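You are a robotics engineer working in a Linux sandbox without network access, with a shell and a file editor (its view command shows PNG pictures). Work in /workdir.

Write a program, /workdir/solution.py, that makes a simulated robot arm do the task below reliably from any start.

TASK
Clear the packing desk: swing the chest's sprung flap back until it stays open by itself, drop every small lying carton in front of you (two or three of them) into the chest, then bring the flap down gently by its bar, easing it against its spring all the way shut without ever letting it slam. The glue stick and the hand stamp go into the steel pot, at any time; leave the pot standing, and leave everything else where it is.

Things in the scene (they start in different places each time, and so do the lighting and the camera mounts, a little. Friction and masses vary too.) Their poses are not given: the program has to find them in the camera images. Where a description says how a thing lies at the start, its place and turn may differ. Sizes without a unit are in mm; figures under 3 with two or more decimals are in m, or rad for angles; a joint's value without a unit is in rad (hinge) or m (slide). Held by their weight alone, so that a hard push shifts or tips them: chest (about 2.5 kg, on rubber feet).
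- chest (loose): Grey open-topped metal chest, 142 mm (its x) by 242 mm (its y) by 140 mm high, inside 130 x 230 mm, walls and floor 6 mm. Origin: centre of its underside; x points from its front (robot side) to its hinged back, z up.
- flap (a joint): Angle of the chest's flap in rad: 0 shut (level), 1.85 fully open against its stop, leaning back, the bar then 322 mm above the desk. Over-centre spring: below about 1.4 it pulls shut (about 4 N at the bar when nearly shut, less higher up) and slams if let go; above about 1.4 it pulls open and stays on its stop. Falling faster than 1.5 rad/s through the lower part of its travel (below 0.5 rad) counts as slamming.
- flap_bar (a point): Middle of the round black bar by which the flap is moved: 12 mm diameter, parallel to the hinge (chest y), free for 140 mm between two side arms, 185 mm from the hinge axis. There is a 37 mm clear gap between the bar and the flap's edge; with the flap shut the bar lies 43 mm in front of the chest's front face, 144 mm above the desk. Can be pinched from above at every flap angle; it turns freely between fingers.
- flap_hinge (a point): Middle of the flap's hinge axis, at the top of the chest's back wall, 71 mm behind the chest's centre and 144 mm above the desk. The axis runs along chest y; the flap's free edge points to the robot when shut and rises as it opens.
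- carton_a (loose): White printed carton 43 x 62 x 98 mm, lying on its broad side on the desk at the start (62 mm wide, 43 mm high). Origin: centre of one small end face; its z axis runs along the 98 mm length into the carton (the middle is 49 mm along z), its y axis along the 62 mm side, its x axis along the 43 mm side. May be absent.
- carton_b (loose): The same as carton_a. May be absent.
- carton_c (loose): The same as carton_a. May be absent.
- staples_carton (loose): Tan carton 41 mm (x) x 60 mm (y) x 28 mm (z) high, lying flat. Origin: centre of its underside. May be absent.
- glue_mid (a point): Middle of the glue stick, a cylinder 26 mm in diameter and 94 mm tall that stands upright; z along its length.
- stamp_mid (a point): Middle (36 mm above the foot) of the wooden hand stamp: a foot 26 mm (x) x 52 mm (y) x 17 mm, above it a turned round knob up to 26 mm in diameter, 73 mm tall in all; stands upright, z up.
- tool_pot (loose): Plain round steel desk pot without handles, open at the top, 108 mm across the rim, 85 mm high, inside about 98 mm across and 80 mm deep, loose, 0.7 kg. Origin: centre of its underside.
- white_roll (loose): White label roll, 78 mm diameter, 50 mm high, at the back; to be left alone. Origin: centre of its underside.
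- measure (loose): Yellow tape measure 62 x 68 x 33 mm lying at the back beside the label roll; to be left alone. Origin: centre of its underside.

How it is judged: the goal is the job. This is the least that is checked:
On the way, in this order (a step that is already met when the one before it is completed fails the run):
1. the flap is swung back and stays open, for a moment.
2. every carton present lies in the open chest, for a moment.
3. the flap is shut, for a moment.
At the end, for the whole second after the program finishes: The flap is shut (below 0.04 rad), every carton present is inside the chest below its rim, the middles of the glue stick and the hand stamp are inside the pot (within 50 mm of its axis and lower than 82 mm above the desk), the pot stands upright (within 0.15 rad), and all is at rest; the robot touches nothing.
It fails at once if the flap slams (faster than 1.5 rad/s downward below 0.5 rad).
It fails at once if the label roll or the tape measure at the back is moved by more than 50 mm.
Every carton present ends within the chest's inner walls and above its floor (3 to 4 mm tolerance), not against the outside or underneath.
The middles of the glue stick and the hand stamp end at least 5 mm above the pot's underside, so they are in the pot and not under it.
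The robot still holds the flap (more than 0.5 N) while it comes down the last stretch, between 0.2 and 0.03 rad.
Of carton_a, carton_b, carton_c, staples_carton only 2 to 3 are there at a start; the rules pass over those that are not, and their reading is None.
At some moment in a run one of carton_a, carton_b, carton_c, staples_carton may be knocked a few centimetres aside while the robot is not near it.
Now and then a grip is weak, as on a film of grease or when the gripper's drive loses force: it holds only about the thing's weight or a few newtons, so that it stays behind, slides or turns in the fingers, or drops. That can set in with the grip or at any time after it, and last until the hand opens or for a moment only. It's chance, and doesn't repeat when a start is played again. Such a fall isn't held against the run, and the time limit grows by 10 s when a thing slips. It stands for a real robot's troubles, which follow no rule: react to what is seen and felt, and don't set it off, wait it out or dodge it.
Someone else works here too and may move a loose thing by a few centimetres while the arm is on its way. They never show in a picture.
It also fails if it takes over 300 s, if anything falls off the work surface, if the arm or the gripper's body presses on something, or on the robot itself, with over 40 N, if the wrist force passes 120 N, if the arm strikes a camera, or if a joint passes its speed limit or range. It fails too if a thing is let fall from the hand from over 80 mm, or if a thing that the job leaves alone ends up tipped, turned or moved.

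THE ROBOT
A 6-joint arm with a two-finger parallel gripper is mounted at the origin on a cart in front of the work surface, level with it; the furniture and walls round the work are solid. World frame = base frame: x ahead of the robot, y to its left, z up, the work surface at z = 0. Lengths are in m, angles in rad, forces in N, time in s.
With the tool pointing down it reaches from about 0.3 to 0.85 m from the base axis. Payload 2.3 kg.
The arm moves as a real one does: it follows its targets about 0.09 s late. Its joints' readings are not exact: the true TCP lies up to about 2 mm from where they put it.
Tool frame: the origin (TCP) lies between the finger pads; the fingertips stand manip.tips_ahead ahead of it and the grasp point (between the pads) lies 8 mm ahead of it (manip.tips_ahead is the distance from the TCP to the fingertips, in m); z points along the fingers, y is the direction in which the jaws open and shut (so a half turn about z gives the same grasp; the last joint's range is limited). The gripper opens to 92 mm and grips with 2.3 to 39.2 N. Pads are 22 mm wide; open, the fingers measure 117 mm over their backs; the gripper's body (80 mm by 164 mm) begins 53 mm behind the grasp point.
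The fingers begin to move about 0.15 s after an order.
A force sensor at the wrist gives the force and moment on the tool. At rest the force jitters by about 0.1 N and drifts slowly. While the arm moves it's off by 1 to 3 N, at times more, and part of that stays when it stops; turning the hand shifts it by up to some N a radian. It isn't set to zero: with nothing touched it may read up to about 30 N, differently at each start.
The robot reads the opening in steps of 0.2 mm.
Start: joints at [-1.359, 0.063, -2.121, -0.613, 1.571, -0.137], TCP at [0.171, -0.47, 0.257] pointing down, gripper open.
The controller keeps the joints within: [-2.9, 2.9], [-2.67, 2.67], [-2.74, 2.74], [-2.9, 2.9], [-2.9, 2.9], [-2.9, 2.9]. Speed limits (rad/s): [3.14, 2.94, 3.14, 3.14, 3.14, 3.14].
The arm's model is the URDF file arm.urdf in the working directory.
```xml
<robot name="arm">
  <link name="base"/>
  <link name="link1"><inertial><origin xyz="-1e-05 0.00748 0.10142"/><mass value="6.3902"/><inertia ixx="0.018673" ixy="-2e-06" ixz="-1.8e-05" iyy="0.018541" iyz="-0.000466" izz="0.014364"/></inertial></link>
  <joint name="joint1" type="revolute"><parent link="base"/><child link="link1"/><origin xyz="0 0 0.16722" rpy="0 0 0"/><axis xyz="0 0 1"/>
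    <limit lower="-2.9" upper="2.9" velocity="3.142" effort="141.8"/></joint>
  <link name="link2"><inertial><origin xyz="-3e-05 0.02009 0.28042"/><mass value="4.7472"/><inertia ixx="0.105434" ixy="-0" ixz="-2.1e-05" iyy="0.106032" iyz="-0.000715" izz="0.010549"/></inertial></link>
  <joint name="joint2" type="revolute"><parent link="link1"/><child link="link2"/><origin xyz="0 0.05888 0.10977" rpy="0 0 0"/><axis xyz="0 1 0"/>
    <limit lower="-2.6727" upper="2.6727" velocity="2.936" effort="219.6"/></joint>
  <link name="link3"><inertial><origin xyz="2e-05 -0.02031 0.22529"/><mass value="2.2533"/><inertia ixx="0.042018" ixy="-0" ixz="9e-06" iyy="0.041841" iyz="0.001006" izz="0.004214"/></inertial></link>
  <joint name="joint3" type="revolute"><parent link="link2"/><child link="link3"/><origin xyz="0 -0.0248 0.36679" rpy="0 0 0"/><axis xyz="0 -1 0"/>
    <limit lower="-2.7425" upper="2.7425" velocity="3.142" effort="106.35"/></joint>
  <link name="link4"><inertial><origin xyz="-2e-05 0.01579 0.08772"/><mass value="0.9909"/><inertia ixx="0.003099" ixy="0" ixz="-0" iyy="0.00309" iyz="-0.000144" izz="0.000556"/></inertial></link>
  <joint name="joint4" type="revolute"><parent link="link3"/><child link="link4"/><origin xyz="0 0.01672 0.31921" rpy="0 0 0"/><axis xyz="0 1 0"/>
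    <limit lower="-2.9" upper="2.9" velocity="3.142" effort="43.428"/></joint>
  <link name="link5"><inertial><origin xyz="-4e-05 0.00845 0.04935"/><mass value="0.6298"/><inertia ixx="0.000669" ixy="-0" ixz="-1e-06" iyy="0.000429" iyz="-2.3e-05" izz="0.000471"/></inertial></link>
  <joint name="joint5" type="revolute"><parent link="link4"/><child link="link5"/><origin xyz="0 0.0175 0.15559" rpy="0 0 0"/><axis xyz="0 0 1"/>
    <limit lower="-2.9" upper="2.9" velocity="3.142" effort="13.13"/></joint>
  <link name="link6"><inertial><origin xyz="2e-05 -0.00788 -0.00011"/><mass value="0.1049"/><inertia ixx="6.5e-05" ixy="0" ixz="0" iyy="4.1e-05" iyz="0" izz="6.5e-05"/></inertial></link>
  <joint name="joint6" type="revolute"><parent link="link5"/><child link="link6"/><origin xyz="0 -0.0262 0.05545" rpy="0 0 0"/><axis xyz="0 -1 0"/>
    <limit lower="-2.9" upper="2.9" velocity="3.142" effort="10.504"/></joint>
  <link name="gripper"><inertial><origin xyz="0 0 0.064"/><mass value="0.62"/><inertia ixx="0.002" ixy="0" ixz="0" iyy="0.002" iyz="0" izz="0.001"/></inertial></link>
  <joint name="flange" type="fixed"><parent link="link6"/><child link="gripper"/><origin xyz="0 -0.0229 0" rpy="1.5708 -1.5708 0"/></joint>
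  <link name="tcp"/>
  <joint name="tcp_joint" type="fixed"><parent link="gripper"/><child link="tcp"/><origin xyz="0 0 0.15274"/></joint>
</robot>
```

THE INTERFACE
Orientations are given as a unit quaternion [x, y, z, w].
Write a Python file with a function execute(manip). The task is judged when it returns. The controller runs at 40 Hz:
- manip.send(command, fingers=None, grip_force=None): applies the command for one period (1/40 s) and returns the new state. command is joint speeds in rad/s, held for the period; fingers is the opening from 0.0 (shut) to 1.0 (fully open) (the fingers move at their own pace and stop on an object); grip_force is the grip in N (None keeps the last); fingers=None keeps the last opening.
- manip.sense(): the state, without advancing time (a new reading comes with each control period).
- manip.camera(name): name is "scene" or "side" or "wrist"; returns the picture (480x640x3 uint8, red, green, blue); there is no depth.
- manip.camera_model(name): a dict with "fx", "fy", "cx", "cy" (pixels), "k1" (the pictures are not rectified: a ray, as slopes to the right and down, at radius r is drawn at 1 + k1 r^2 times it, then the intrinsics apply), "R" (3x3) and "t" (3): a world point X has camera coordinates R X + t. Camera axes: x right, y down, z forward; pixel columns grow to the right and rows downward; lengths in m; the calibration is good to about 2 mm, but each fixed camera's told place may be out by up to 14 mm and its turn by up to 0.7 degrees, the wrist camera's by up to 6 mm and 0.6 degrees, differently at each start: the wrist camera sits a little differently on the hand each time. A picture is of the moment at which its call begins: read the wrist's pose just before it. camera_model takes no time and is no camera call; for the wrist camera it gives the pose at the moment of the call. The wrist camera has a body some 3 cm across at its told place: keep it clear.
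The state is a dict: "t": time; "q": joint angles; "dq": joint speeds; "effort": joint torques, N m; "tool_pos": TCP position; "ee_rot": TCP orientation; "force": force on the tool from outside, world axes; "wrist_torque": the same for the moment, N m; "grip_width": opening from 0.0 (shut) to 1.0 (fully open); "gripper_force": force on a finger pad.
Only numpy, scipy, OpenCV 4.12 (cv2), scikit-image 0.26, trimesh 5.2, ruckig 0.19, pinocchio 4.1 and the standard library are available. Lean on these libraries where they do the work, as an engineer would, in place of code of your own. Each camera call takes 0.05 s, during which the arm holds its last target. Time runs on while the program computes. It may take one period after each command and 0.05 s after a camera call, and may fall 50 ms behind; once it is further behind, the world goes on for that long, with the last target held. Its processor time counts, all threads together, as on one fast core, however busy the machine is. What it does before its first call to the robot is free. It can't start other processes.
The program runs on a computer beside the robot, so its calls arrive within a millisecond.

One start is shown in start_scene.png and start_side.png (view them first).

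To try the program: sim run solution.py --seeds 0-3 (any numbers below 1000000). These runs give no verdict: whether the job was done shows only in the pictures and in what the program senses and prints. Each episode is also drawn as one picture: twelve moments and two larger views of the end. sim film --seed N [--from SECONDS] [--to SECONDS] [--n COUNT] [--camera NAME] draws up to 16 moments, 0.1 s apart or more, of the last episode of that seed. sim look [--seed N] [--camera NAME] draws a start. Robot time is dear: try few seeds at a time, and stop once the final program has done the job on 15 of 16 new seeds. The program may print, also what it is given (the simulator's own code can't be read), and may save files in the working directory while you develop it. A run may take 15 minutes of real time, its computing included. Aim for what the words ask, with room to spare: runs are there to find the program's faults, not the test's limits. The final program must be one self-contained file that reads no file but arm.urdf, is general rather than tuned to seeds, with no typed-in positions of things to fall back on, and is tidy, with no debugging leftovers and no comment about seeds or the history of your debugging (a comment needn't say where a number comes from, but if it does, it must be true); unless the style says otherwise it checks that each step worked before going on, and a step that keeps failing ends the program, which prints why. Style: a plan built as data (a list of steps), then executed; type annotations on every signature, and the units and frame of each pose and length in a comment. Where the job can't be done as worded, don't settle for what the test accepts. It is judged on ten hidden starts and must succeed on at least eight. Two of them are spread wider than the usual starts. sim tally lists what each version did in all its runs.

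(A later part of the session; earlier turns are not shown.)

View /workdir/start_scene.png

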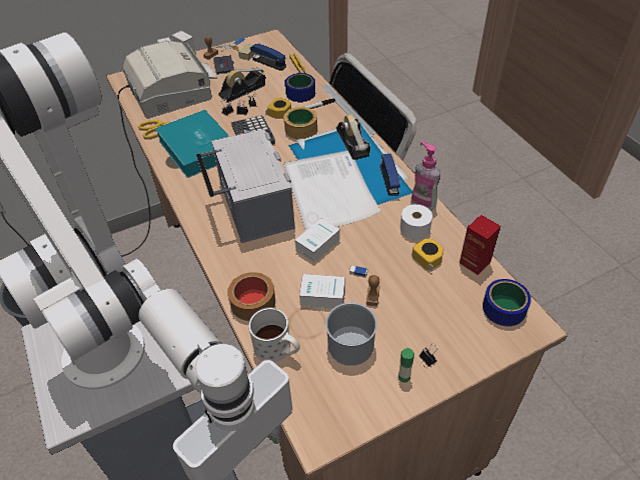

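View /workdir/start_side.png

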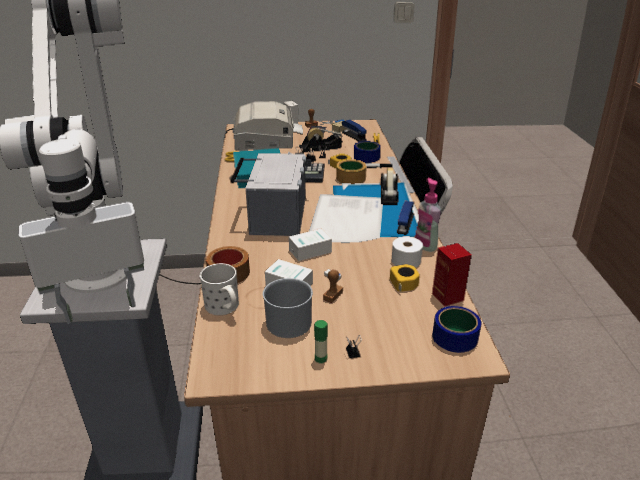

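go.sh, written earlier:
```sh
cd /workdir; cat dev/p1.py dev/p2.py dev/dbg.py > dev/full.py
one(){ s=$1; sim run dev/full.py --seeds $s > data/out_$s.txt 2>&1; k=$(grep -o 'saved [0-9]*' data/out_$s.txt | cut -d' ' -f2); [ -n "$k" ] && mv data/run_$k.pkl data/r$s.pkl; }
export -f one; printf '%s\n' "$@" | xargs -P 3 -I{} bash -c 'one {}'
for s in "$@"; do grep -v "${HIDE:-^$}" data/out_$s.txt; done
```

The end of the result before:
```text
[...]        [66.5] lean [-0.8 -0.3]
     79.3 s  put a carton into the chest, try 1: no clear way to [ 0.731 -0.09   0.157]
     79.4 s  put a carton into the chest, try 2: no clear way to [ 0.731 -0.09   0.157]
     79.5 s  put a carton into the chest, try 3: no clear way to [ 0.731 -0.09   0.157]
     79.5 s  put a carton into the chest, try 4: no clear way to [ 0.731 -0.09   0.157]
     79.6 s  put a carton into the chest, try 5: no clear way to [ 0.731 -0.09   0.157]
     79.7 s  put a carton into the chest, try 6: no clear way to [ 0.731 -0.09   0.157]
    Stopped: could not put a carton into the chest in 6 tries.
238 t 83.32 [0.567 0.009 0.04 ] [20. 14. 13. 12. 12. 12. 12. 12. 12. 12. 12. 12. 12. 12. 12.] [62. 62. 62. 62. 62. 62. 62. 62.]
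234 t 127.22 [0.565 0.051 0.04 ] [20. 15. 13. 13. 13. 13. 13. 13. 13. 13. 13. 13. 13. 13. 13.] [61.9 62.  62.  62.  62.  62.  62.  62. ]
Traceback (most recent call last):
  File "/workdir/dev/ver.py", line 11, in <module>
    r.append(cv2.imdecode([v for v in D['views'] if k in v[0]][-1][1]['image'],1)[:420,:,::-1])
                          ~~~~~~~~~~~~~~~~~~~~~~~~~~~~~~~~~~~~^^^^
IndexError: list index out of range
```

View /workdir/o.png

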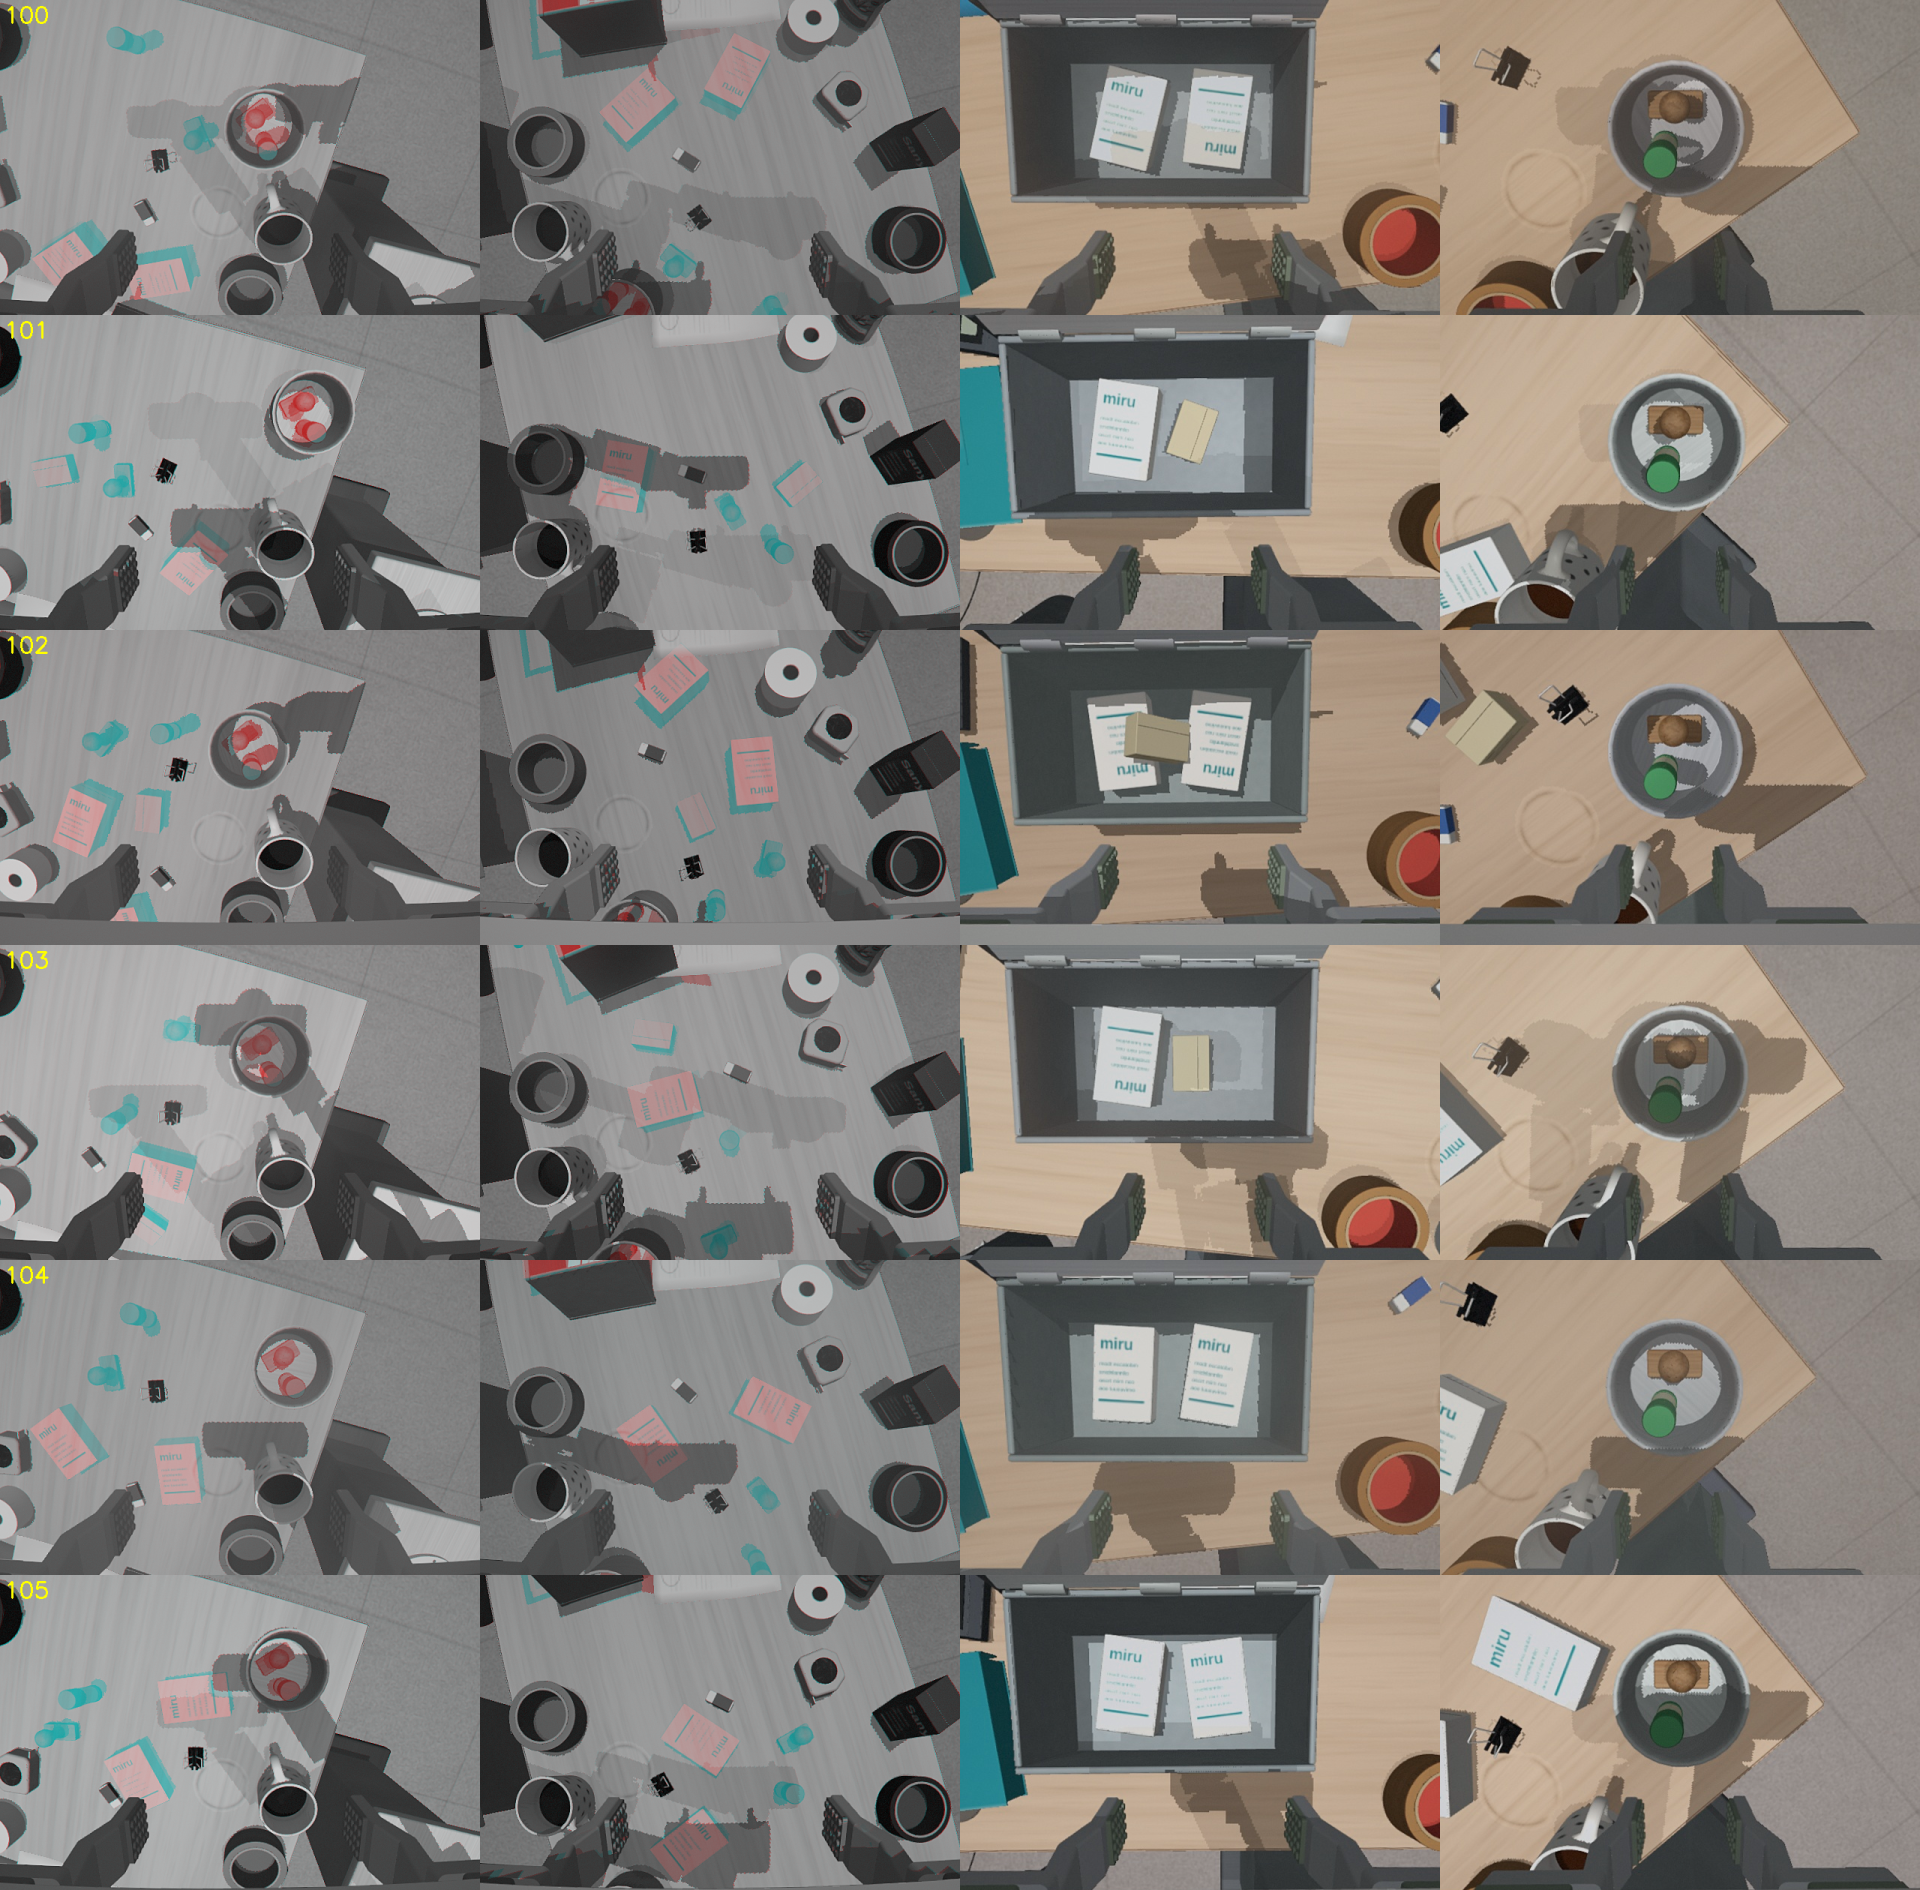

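```bash
cd /workdir; cat dev/p1.py
```

```bash
cd /workdir; head -c 29000 dev/p2.py
```

```bash
cd /workdir; tail -c +29001 dev/p2.py | head -c 29000
```

```bash
cd /workdir; wc dev/p1.py dev/p2.py; cat dev/go.sh dev/dbg.py dev/ed.py dev/views.py dev/ver.py; ls dev data
```

```text
"""Clear the packing desk: glue stick and stamp into the pot, cartons into the chest, flap shut.

Everything is found with the wrist camera, by fitting the things' known shapes to the edges and
colours of several pictures. The job is a list of steps (see `build_plan`); `execute` runs each
one, checks it, and tries it again or stops with the reason.

Lengths are in m, angles in rad, forces in N and times in s. Positions and rotations are in the
world (base) frame unless a comment names another frame.
"""
from __future__ import annotations

import itertools
from dataclasses import dataclass, field, replace
from functools import lru_cache, partial
from typing import Any, Callable, Iterable, Iterator, Sequence

import cv2
import numpy as np
import pinocchio as pin
import ruckig
import trimesh
from scipy import ndimage
from scipy.optimize import least_squares
from scipy.spatial.transform import Rotation

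cv2.setNumThreads(1)
Array = np.ndarray


class Setback(Exception):
    """A step did not go as planned; it may be tried again."""


def turn(axis: str, angle: float | Array) -> Array:
    """Rotation matrix (or a stack of them) about the x, y or z axis; angle in rad."""
    return Rotation.from_rotvec(np.multiply.outer(angle, np.eye(3)["xyz".index(axis)])).as_matrix()


def wrap(angle: float | Array) -> float | Array:
    """The same angle within -pi..pi rad."""
    return (angle + np.pi) % (2 * np.pi) - np.pi


def lattice(xs: Iterable[float], ys: Iterable[float], zs: Iterable[float]) -> Array:
    """Every combination of the coordinates, as an N x 3 array."""
    return np.stack(np.meshgrid(xs, ys, zs, indexing="ij"), -1).reshape(-1, 3).astype(float)


def thin(points: Array, spacing: float) -> Array:
    """One of the points (N x 3, m) from each cube of this size in m."""
    cubes = np.floor(points / spacing).astype(np.int64) @ [1 << 40, 1 << 20, 1]
    return points[np.unique(cubes, return_index=True)[1]]


# ---------------------------------------------------------------------------------------------
# The things' shapes
# ---------------------------------------------------------------------------------------------

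# Chest frame: origin at the centre of its underside, x towards the hinge, z up; m and rad.
CHEST_OUTSIDE = np.array([0.142, 0.242, 0.140])
CHEST_INSIDE = np.array([0.130, 0.230])
CHEST_FLOOR = 0.006
HINGE = np.array([0.071, 0.0, 0.144])
BAR_RADIUS = 0.185
BAR_THICKNESS = 0.012
FLAP_OPEN = 1.85
# Pot frame: origin at the centre of its underside, z up; m.
POT_RIM_RADIUS, POT_INNER_RADIUS, POT_HEIGHT, POT_FLOOR = 0.054, 0.049, 0.085, 0.005



def box(size: Sequence[float], centre: Sequence[float] = (0, 0, 0)) -> trimesh.Trimesh:
    """A box; size and centre in m, in its thing's frame."""
    return trimesh.creation.box(size).apply_translation(centre)


def rod(radius: float, start: Sequence[float], end: Sequence[float]) -> trimesh.Trimesh:
    """A cylinder; radius and end points in m, in its thing's frame."""
    return trimesh.creation.cylinder(radius, segment=[start, end], sections=20)


class Shape:
    """Sample points on a thing's edges and faces; m, in the thing's frame.

    It is made of convex pieces: `coloured` ones, which have the colour, and `others`.
    """

    def __init__(self, colour: str, coloured: list[trimesh.Trimesh], others: list[trimesh.Trimesh],
                 spacing: float, rests: Sequence[Array] = (np.eye(3),), yaw_period: float = 2 * np.pi) -> None:
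        parts = coloured + others
        self.colour = colour
        self.rests = rests            # its rotation in each way it can lie, the usual one first
        self.yaw_period = yaw_period  # rad after which it looks the same again
        self.hull = trimesh.util.concatenate(parts).convex_hull.vertices
        self.cloud = thin(np.vstack([trimesh.remesh.subdivide_to_size(mesh.vertices, mesh.faces, 0.005)[0]
                                     for mesh in parts]), 0.004)
        edges, skin = [], []
        for mesh in parts:
            for ends, normals, bend in zip(mesh.vertices[mesh.face_adjacency_edges],
                                           mesh.face_normals[mesh.face_adjacency],
                                           mesh.face_adjacency_angles):
                if bend > 0.01:
                    along = ends[1] - ends[0]
                    length = np.linalg.norm(along)
                    count = int(np.ceil(length / spacing))
                    edges += [np.r_[ends[0] + along * (i + 0.5) / count, along / length,
                                    normals.ravel(), bend > 1.0, length / count] for i in range(count)]
        for mesh in coloured:
            points, faces = trimesh.sample.sample_surface(mesh, 60 // len(coloured), seed=0)
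            skin.append(np.c_[mesh.centroid + 0.9 * (points - mesh.centroid), mesh.face_normals[faces]])
        edges, skin = np.array(edges), np.vstack(skin)
        self.edge_at, self.edge_along = edges[:, 0:3], edges[:, 3:6]
        self.edge_normals = edges[:, 6:9], edges[:, 9:12]
        self.edge_sharp, self.edge_length = edges[:, 12] > 0, edges[:, 13]
        self.skin_at, self.skin_normal = skin[:, :3], skin[:, 3:]

    def depth_below(self, rotation: Array) -> float:
        """How far its lowest point lies below its origin when turned like this, in m."""
        return float(-(self.hull @ rotation[2]).min())


def bar_at(angle: float) -> Array:
    """Middle of the bar at a flap angle in rad; m, chest frame."""
    return HINGE + BAR_RADIUS * np.array([-np.cos(angle), 0.0, np.sin(angle)])


def chest_shape(angle: float) -> Shape:
    """The chest with its flap at an angle in rad."""
    flap = [box((0.142, 0.242, 0.006), (-0.071, 0, 0)),
            rod(BAR_THICKNESS / 2, (-BAR_RADIUS, -0.078, 0), (-BAR_RADIUS, 0.078, 0)),
            box((0.04, 0.008, 0.002), (-0.16, -0.074, 0.003)), box((0.04, 0.008, 0.002), (-0.16, 0.074, 0.003))]
    hinge = np.eye(4)
    hinge[:3, :3], hinge[:3, 3] = turn("y", angle), HINGE
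    plate, *others = (mesh.apply_transform(hinge) for mesh in flap)
    if angle > 0:
        others.append(box((*CHEST_INSIDE, 1e-4), (0, 0, CHEST_OUTSIDE[2])))
    return Shape("grey", [plate, box(CHEST_OUTSIDE, (0, 0, CHEST_OUTSIDE[2] / 2))], others, 0.02)


# The small things have their origin at their middle; sizes in m.
BOX_RESTS = (np.eye(3), turn("x", np.pi / 2), turn("y", np.pi / 2))
CARTON_SIZE = {"carton": np.array([0.098, 0.062, 0.043]), "staples": np.array([0.060, 0.041, 0.028])}
SHAPES = {
    "carton": Shape("grey", [box(CARTON_SIZE["carton"])], [], 0.010, BOX_RESTS, np.pi),
    "staples": Shape("tan", [box(CARTON_SIZE["staples"])], [], 0.007, BOX_RESTS, np.pi),
    "glue": Shape("green", [rod(0.013, (0, 0, 0.012), (0, 0, 0.047))],
                  [rod(0.012, (0, 0, -0.047), (0, 0, -0.034))], 0.008, BOX_RESTS[:2]),
    "stamp": Shape("wood", [box((0.026, 0.052, 0.017), (0, 0, -0.028)),
                            trimesh.creation.icosphere(2, 0.013).apply_translation((0, 0, 0.0235))], [],
                   0.007, (np.eye(3), turn("y", np.pi / 2), turn("x", np.pi / 2 + 0.23))),
    "pot": Shape("grey", [trimesh.creation.revolve([(0, 0), (0.052, 0), (POT_RIM_RADIUS, 0.083), (0, 0.083)], sections=28)],
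                 [rod(0.05, (0, 0, POT_HEIGHT - 0.0011), (0, 0, POT_HEIGHT - 0.001))], 0.012),
    "shut chest": chest_shape(0.0),
    "open chest": chest_shape(FLAP_OPEN),
}


@dataclass(eq=False)
class Thing:
    """Where a thing is: its origin (m) and its rotation, and how well the pictures agree (0 to 1)."""
    kind: str
    at: Array
    rotation: Array
    score: float = 0.0

    @property
    def shape(self) -> Shape:
        return SHAPES[self.kind]

    @property
    def yaw(self) -> float:
        """Heading of its x axis, in rad."""
        return float(np.arctan2(self.rotation[1, 0], self.rotation[0, 0]))

    def to_world(self, points: Array) -> Array:
        """Points in its own frame, given in the world frame; m."""
        return np.asarray(points) @ self.rotation.T + self.at

    def to_own(self, points: Array) -> Array:
        """World points given in its own frame; m."""
        return (points - self.at) @ self.rotation

    @property
    def hull(self) -> Array:
        """The corners of its convex hull, in m."""
        return self.to_world(self.shape.hull)

    @property
    def cloud(self) -> Array:
        """Points all over its surface, in m."""
        return self.to_world(self.shape.cloud)

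    @property
    def footprint(self) -> Array:
        """Its outline seen from above; N x 2, m."""
        return cv2.convexHull(np.float32(self.hull[:, :2]))[:, 0]

    def overlaps(self, other: Thing) -> bool:
        """Whether the two share so much room that both cannot be there."""
        (low, high), (other_low, other_high) = ((t.hull[:, 2].min(), t.hull[:, 2].max()) for t in (self, other))
        shared = cv2.intersectConvexConvex(self.footprint, other.footprint)[0]
        smaller = min(cv2.contourArea(t.footprint) for t in (self, other))
        return min(high, other_high) - max(low, other_low) > 0.005 and shared > 0.2 * smaller


# ---------------------------------------------------------------------------------------------
# Pictures
# ---------------------------------------------------------------------------------------------

# The gripper's body and finger slides in the wrist picture; pixels, with room for the mount's play.
BODY_OUTLINE = np.array([(0, 390), (120, 390), (120, 425), (520, 425), (520, 390), (640, 390),
                         (640, 480), (0, 480)], np.int32)


def log_colour(image: Array, blur: float) -> Array:
    """Log brightness, log red/green and log green/blue; shadows hardly show in the last two."""
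    logs = np.log(cv2.GaussianBlur(image.astype(np.float32), (0, 0), blur) + 8.0)
    return cv2.transform(logs, np.array([[1 / 3, 1 / 3, 1 / 3], [1, -1, 0], [0, 1, -1]]))


def ramp(value: Array, zero: float, one: float) -> Array:
    """0 at `zero`, 1 at `one`, level beyond them."""
    return np.clip((value - zero) / (one - zero), 0.0, 1.0)


def read(layers: Array, pixels: tuple[Array, Array]) -> Array:
    """The layers' values at (columns, rows); 0 outside the picture."""
    return cv2.remap(layers, *pixels, cv2.INTER_LINEAR)


@dataclass
class Light:
    """The bare desk's `log_colour` in the light and in shadow, which differ where the light saturates it."""
    lit: Array
    shaded: Array
    shadow_depth: float  # how much lower its log brightness is in the deepest shadows


class View:
    """A rectified wrist picture and the camera's pose: `eye` in m, `axes` from camera to world.

    `error` corrects the told pose: a rotation vector (rad) and a shift (m) in the camera's frame.
    `clear` marks the pixels that can be used.
    """

    def __init__(self, image: Array, model: dict[str, Any], error: Array) -> None:
        self.lens = np.array([[model["fx"], 0, model["cx"]], [0, model["fy"], model["cy"]], [0, 0, 1]])
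        told = np.array(model["R"]).T
        self.axes = told @ Rotation.from_rotvec(error[:3]).as_matrix()
        self.eye = told @ (error[3:] - np.array(model["t"]))
        maps = cv2.initUndistortRectifyMap(self.lens, np.array([model["k1"], 0, 0, 0]), None, self.lens,
                                           image.shape[1::-1], cv2.CV_32FC1)
        self.image = cv2.remap(image, *maps, cv2.INTER_LINEAR, borderMode=cv2.BORDER_REPLICATE)
        self.clear = cv2.fillPoly(np.ones(image.shape[:2], np.uint8), [BODY_OUTLINE], 0)
        self.colours: dict[str, Array] = {}
        self._edge_fields: dict[int, Array] = {}

    def project(self, points: Array) -> Array:
        """Pixel (column, row) of world points in m."""
        rays = ((points - self.eye) @ self.axes @ self.lens.T).astype(np.float32)
        return rays[..., :2] / np.maximum(rays[..., 2:], 1e-3)

    def pixels(self, places: Array, offsets: Array) -> tuple[Array, Array]:
        """Columns and rows (each N x M) of N world places plus each of M offsets, all in m."""
        to_image = self.lens @ self.axes.T
        u, v, w = map(np.add.outer, np.float32(to_image @ (places - self.eye).T), np.float32(to_image @ offsets.T))
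        np.maximum(w, 1e-3, out=w)
        return u / w, v / w

    def outline(self, points: Array, grow: int) -> Array:
        """Mask of the convex outline of world points in m, grown by some pixels."""
        corners = cv2.convexHull(np.clip(self.project(points), -5000, 5000).astype(np.int32))
        mask = cv2.fillConvexPoly(np.zeros_like(self.clear), corners, 1)
        return cv2.dilate(mask, np.ones((2 * grow + 1, 2 * grow + 1), np.uint8)) > 0

    def hide(self, points: Array, grow: int) -> None:
        """Stop using the pixels within the `outline` of world points in m."""
        hidden = self.outline(points, grow)
        for layer in (self.clear, *self.colours.values(), *self._edge_fields.values()):
            layer[hidden] = 0

    def classify(self, desk: Light) -> None:
        """Rate each pixel from 0 to 1 for each telling colour, by how it differs from the desk."""
        reds = cv2.GaussianBlur(np.float32(self.image[..., 0]), (0, 0), 1.0)
        lit = ramp(reds / np.percentile(reds[::4, ::4], 98), 0.8, 0.92)[..., None]
        reference = np.float32(desk.shaded + lit * np.float32(desk.lit - desk.shaded))
        light, red, yellow = cv2.split(log_colour(self.image, 1.0) - reference)
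        shade = desk.shadow_depth
        grey = ramp(red, -0.03, -0.08) * ramp(yellow, -0.05, -0.11) * ramp(yellow, -0.45, -0.35)
        ratings = {
            "grey": grey,
            "white": grey * ramp(light, -0.8, -0.6),
            "tan": ramp(red, -0.03, -0.06) * ramp(red, -0.26, -0.2) * ramp(yellow, -0.09, -0.04) * ramp(yellow, 0.2, 0.12),
            "wood": ramp(red, 0.02, 0.06) * ramp(red, 0.4, 0.3) * ramp(yellow, 0.02, 0.06),
            "green": ramp(red, -0.14, -0.24) * ramp(yellow, -0.04, 0.04),
            "desk": ramp(red, -0.07, -0.04) * ramp(red, 0.13, 0.1) * ramp(abs(yellow), 0.09, 0.06) * ramp(light, shade - 0.1, shade),
        }
        self.colours = {name: rating * self.clear for name, rating in ratings.items()}

    def edge_field(self, blur: int) -> Array:
        """Per pixel: the edge's doubled-angle direction, spread over `blur` pixels, and `clear`."""
        if 0 not in self._edge_fields:
            layers = log_colour(self.image, 0.8) * np.float32([1000, 2500, 2500])
            dx, dy = cv2.Sobel(layers, cv2.CV_32F, 1, 0), cv2.Sobel(layers, cv2.CV_32F, 0, 1)
            ridge = cv2.Canny(dx.astype(np.int16), dy.astype(np.int16), 60, 60, L2gradient=True) > 0
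            dx, dy = dx[ridge], dy[ridge]
            xx, yy, xy = (dx * dx).sum(1), (dy * dy).sum(1), (dx * dy).sum(1)
            lines = np.zeros((*ridge.shape, 2), np.float32)
            lines[ridge] = np.c_[yy - xx, -2 * xy] / (xx + yy + 200.0 ** 2)[:, None]
            self._edge_fields[0] = lines * self.clear[..., None]
        if blur not in self._edge_fields:
            x, y = cv2.split(cv2.GaussianBlur(self._edge_fields[0], (0, 0), blur) * (2.7 * blur))
            scale = self.clear / np.maximum(cv2.magnitude(x, y), 1.0)
            self._edge_fields[blur] = cv2.merge([x * scale, y * scale, self.clear.astype(np.float32)])
        return self._edge_fields[blur]


def mount_error(views: list[View]) -> Array:
    """The wrist camera's mounting error (see View): the one that makes matched rays meet."""
    sift = cv2.SIFT_create(700, contrastThreshold=0.02)
    rays, looks = [], []
    for view in views:
        points, descriptors = sift.detectAndCompute(cv2.cvtColor(view.image, cv2.COLOR_RGB2GRAY), view.clear)
        rays.append(np.array([(*point.pt, 1.0) for point in points]) @ np.linalg.inv(view.lens).T)
        looks.append(descriptors)
    pairs = np.array([(i, j, *rays[i][best.queryIdx], *rays[j][best.trainIdx])
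                      for i, j in itertools.combinations(range(len(views)), 2)
                      for best, second in cv2.BFMatcher().knnMatch(looks[i], looks[j], k=2)
                      if best.distance < 0.75 * second.distance])
    axes, eyes = np.array([view.axes for view in views]), np.array([view.eye for view in views])

    def crossings(error: Array) -> tuple[Array, Array, Array]:
        """For each pair of rays: the gap between them (m), its height (m) and their spread."""
        turned, moved = axes @ Rotation.from_rotvec(error[:3]).as_matrix(), eyes + axes @ error[3:]
        i, j = pairs[:, 0].astype(int), pairs[:, 1].astype(int)
        a, b = np.einsum("nij,nj->ni", turned[i], pairs[:, 2:5]), np.einsum("nij,nj->ni", turned[j], pairs[:, 5:])
        normal, base = np.cross(a, b), moved[j] - moved[i]
        spread = np.linalg.norm(normal, axis=1) + 1e-9
        reach = (np.cross(base, b) * normal).sum(1) / spread ** 2
        return (base * normal).sum(1) / spread, moved[i, 2] + reach * a[:, 2], spread

    def misfit(error: Array, tolerance: float) -> Array:
        return np.r_[crossings(error)[0] / tolerance, error[:3] / 0.01, error[3:] / 0.006]

    error = np.zeros(6)
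    gap, height, spread = crossings(error)
    pairs = pairs[(abs(gap) < 0.025) & (height > -0.04) & (height < 0.2) & (spread > 0.15)]
    for tolerance in (0.004, 0.001):  # m
        error = least_squares(misfit, error, loss="cauchy", x_scale=0.005, args=(tolerance,)).x
    if (abs(crossings(error)[0]) < 0.0015).sum() < 40:
        raise Setback("too few features match to calibrate the wrist camera")
    return error


def measure_light(views: list[View]) -> Light:
    """Learn the bare desk's colour from the views."""
    pixels = np.vstack([log_colour(view.image[::4, ::4], 0.5)[view.clear[::4, ::4] > 0] for view in views])
    lit = np.median(pixels[(pixels[:, 1] > 0.08) & (pixels[:, 2] > 0.12)], axis=0)  # warm ones are mostly desk
    desk = pixels[(abs(pixels[:, 1] - lit[1] - 0.02) < 0.06) & (abs(pixels[:, 2] - lit[2]) < 0.04)]
    dark = desk[desk[:, 0] < np.percentile(desk[:, 0], 6)]
    return Light(lit, np.r_[lit[0], np.median(dark[:, 1:], axis=0)], float(np.percentile(desk[:, 0], 1.5) - lit[0]))


# ---------------------------------------------------------------------------------------------
# Finding things
# ---------------------------------------------------------------------------------------------

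def match(shape: Shape, views: list[View], places: Array, rotations: Array, tolerance: float) -> Array:
    """Agreement (0 to 1) of the pictures with a shape, for N places (m) by K rotations.

    It is the share of the shape's outline that lies within about `tolerance` (m) of a like-turned
    edge, marked down by the share of its faces that has the wrong colour.
    """
    sums = np.zeros((4, len(places), len(rotations)), np.float32)
    tiles = np.unique(np.floor((places - places.min(0)) / 0.08), axis=0, return_inverse=True)[1].ravel()
    for tile in range(tiles.max() + 1):
        rows = np.flatnonzero(tiles == tile)
        middle = places[rows].mean(0)
        for view in views:
            if (abs(view.project(middle) - view.lens[:2, 2]) > (520, 440)).any():
                continue
            eyes = (view.eye - middle) @ rotations  # in the thing's frame, one per rotation
            first, second = (eyes @ normal.T > (shape.edge_at * normal).sum(1) for normal in shape.edge_normals)
            k, e = np.nonzero(np.where(shape.edge_sharp, first | second, first ^ second))
            sight = eyes[k] - shape.edge_at[e]
            sight /= np.linalg.norm(sight, axis=1, keepdims=True)
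            along = np.where(shape.edge_sharp[e, None], shape.edge_along[e],
                             np.cross(sight, (shape.edge_normals[0][e] + shape.edge_normals[1][e]) / 2))
            offsets = np.einsum("nij,nj->ni", rotations[k], shape.edge_at[e])
            step = (view.project(middle + offsets + 0.002 * np.einsum("nij,nj->ni", rotations[k], along))
                    - view.project(middle + offsets))
            heading = 2 * np.arctan2(step[:, 1], step[:, 0])
            weights = np.zeros((len(k), len(rotations)), np.float32)
            weights[np.arange(len(k)), k] = shape.edge_length[e] * np.linalg.norm(np.cross(sight, along), axis=1)
            weights /= weights.sum(0)
            blur = tolerance * view.lens[0, 0] / np.linalg.norm(view.eye - middle)
            seen = read(view.edge_field(2 ** int(np.clip(np.round(np.log2(blur)), 0, 3))),
                        view.pixels(places[rows], offsets))
            sums[0, rows] += (seen[..., 0] * np.cos(heading) + seen[..., 1] * np.sin(heading)) @ weights
            sums[1, rows] += np.ascontiguousarray(seen[..., 2]) @ weights

            facing = eyes @ shape.skin_normal.T - (shape.skin_at * shape.skin_normal).sum(1)
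            k, s = np.nonzero(facing > 0)
            weights = np.zeros((len(k), len(rotations)), np.float32)
            weights[np.arange(len(k)), k] = facing[k, s]
            weights /= weights.sum(0) + 1e-9
            pixels = view.pixels(places[rows], np.einsum("nij,nj->ni", rotations[k], shape.skin_at[s]))
            sums[2, rows] += read(view.colours[shape.colour], pixels) @ weights
            sums[3, rows] += read(view.clear, pixels) @ weights
    unseen = 0.1 * len(views) ** 0.5  # keeps a barely seen place from scoring well
    return np.maximum(sums[0], 0) / (sums[1] + unseen) * (0.2 + 0.8 * sums[2] / np.maximum(sums[3], unseen))


def is_round(kind: str, rotation: Array) -> bool:
    """Whether a thing turned like this looks the same at every heading."""
    return kind in ("pot", "glue") and rotation[2, 2] > 0.9


def refine(thing: Thing, views: list[View]) -> Thing:
    """Slide and turn a thing on its support until it fits the pictures best."""
    size = np.abs(thing.shape.hull).max()
    for step in (0.003, 0.0015, 0.0007):  # m
        places = thing.at + step * lattice(range(-2, 3), range(-2, 3), [0])
        yaws = np.zeros(1) if is_round(thing.kind, thing.rotation) else np.arange(-2, 3) * step / size
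        rotations = turn("z", yaws) @ thing.rotation
        scores = match(thing.shape, views, places, rotations, max(step, 0.001))
        i, k = np.unravel_index(scores.argmax(), scores.shape)
        thing = Thing(thing.kind, places[i], rotations[k])
    score = match(thing.shape, views, thing.at[None], thing.rotation[None], 0.002)
    return replace(thing, score=float(score[0, 0]))


def search(kind: str, views: list[View], spots: Array, rest: Array, yaws: Array,
           support: float = 0.0, count: int = 1) -> list[Thing]:
    """The best fits of a thing over the spots (N x 2, m), turned from `rest` by the yaws (rad).

    `support` is the height it lies on, in m.
    """
    shape = SHAPES[kind]
    if len(spots) == 0:
        return []
    places = np.c_[spots, np.full(len(spots), support + shape.depth_below(rest))]
    rotations = turn("z", yaws) @ rest
    scores = match(shape, views, places, rotations, 0.004)
    found = []
    while len(found) < count and scores.max() > 0.14:
        i, k = np.unravel_index(scores.argmax(), scores.shape)
        found.append(refine(Thing(kind, places[i], rotations[k]), views))
        scores[np.linalg.norm(places - places[i], axis=1) < 0.025] = 0
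    return sorted(found, key=lambda thing: -thing.score)


def all_yaws(kind: str, rest: Array) -> Array:
    """Turns (rad) that cover every heading of a thing lying in this way."""
    return np.zeros(1) if is_round(kind, rest) else np.arange(0, SHAPES[kind].yaw_period - 0.01, np.pi / 15)


# A grid over all that the hand can reach; m.
CELL = 0.002
GRID_X, GRID_Y = np.arange(0.2, 0.96, CELL), np.arange(-0.52, 0.6, CELL)
GRID = lattice(GRID_X, GRID_Y, [0])[:, :2].reshape(len(GRID_X), len(GRID_Y), 2)


def colour_map(views: list[View], colour: str, height: float, share: float = 0.5) -> Array:
    """Which cells of the grid show a colour in over `share` of the pictures, were they at this height in m."""
    votes, voters = np.zeros((2, len(GRID_X), len(GRID_Y)), np.float32)
    for view in views:
        pixels = view.pixels(lattice(GRID_X, [0], [height]), lattice([0], GRID_Y, [0]))
        votes += read(view.colours[colour], pixels)
        voters += read(view.clear, pixels)
    return votes > np.maximum(share * voters, 0.8)


def locate(kind: str, views: list[View], rest: Array, allowed: Array, count: int = 1) -> list[Thing]:
    """Fits of a thing lying on the desk in one way: up to `count` in each patch of allowed cells of its colour."""
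    shape = SHAPES[kind]
    extent = np.ptp(shape.hull @ rest.T, axis=0)
    cells = colour_map(views, "white" if kind == "carton" else shape.colour, extent[2] - 0.005, 0.35)
    if kind in ("glue", "stamp"):  # their middle need not have the colour
        cells = ~broad(~cells, 0.4 * (extent[:2].max() - 0.02))
    else:
        cells = broad(ndimage.binary_closing(cells, iterations=3), 0.22 * extent[:2].min())
    stride = 4 if "chest" in kind else 3
    patches, number = ndimage.label((cells & allowed)[::stride, ::stride])
    yaws = np.arange(-0.8, 0.81, 0.08) if "chest" in kind else all_yaws(kind, rest)
    fits = [fit for patch in range(1, number + 1)
            for fit in search(kind, views, GRID[::stride, ::stride][patches == patch], rest, yaws, count=count)]
    return sorted(fits, key=lambda fit: -fit.score)


def in_sight(thing: Thing, view: View) -> bool:
    """Whether most of a thing lies in the usable part of a view."""
    return bool(read(view.clear, view.pixels(thing.at[None], thing.hull - thing.at)).mean() > 0.7)


def rerate(thing: Thing, views: list[View]) -> Thing:
    """Rate a fit by its most telling views, since a thing can be hidden in some, or be moved between them."""
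    views = [view for view in views if in_sight(thing, view)]
    if len(views) < 3:
        return thing
    scores = [match(thing.shape, [view], thing.at[None], thing.rotation[None], 0.002)[0, 0] for view in views]
    rating = max(thing.score, float(np.mean(sorted(scores)[-3:])) - 0.15)
    if rating > 0.5 and np.median(scores[-3:]) < 0.15:  # it was there, but has gone
        return refind(thing, views[-2:])
    return replace(thing, score=rating)


def refind(thing: Thing, views: list[View], others: Sequence[Thing] = ()) -> Thing:
    """The best fit of a thing near where it was, clear of the others."""
    radius = 0.08 if "chest" in thing.kind else 0.1  # m
    offsets = lattice(*[np.arange(-radius, radius + 0.001, 0.006)] * 2, [0])[:, :2]
    spots = thing.at[:2] + offsets[np.linalg.norm(offsets, axis=1) <= radius]
    yaws = np.arange(-0.4, 0.41, 0.08) if "chest" in thing.kind else all_yaws(thing.kind, thing.rotation)
    fits = search(thing.kind, views, spots, thing.rotation, yaws, thing.hull[:, 2].min(), count=2)
    fits = [fit for fit in fits if not any(fit.overlaps(other) for other in others)]
    return max([refine(thing, views), *fits], key=lambda fit: fit.score)


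def cells_within(outline: Array) -> Array:
    """The cells of the grid inside the convex outline of some points (N x 2, m)."""
    corners = cv2.convexHull(np.int32((outline - GRID[0, 0])[:, ::-1] / CELL))
    return cv2.fillConvexPoly(np.zeros(GRID.shape[:2], np.uint8), corners, 1) > 0


def broad(cells: Array, radius: float) -> Array:
    """The cells that lie more than `radius` (m) inside their patch."""
    return ndimage.distance_transform_edt(cells) * CELL > radius


def clutter(views: list[View], desk: Array, known: list[Thing]) -> Array:
    """Points (m) on all else that stands on the desk: the room through which no picture shows the desk."""
    white = ndimage.binary_closing(colour_map(views, "white", 0.005), iterations=4)
    sheet = GRID[white & ~broad(~broad(white, 0.05), 0.072)]
    border = cv2.convexHull(np.float32(GRID[desk]))[:, 0] @ np.eye(2, 3)
    codes = []
    for view in views:
        bare = view.colours["desk"] > 0.5
        if len(sheet):
            bare |= view.outline(np.c_[sheet, np.full(len(sheet), 0.005)], 2) & (view.colours["white"] > 0.5)
        bare = cv2.morphologyEx(np.uint8(bare), cv2.MORPH_OPEN, np.ones((3, 3), np.uint8))
        code = np.where(bare, 100, 1).astype(np.float32) * view.clear
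        code[~view.outline(border, 0) & (view.colours["grey"] > 0.2)] = 0  # the floor beyond the desk
        for thing in known:
            code[view.outline(thing.hull, 3) & (bare == 0)] = 0
        codes.append(code)
    xs, ys, heights = GRID_X[::2], GRID_Y[::2], np.arange(0.009, 0.2, 0.007)
    filled = np.zeros((len(xs), len(ys), len(heights)), bool)
    for level, height in enumerate(heights):
        votes = sum(cv2.remap(code, *view.pixels(lattice(xs, [0], [height]), lattice([0], ys, [0])), cv2.INTER_NEAREST)
                    for view, code in zip(views, codes))
        filled[..., level] = (votes >= 2) & (votes < 100) & desk[::2, ::2]
    pieces = ndimage.label(filled)[0]
    filled &= np.isin(pieces, pieces[..., 0])  # only what stands on the desk
    return lattice(xs, ys, heights)[(filled & ~ndimage.binary_erosion(filled)).ravel()]
```

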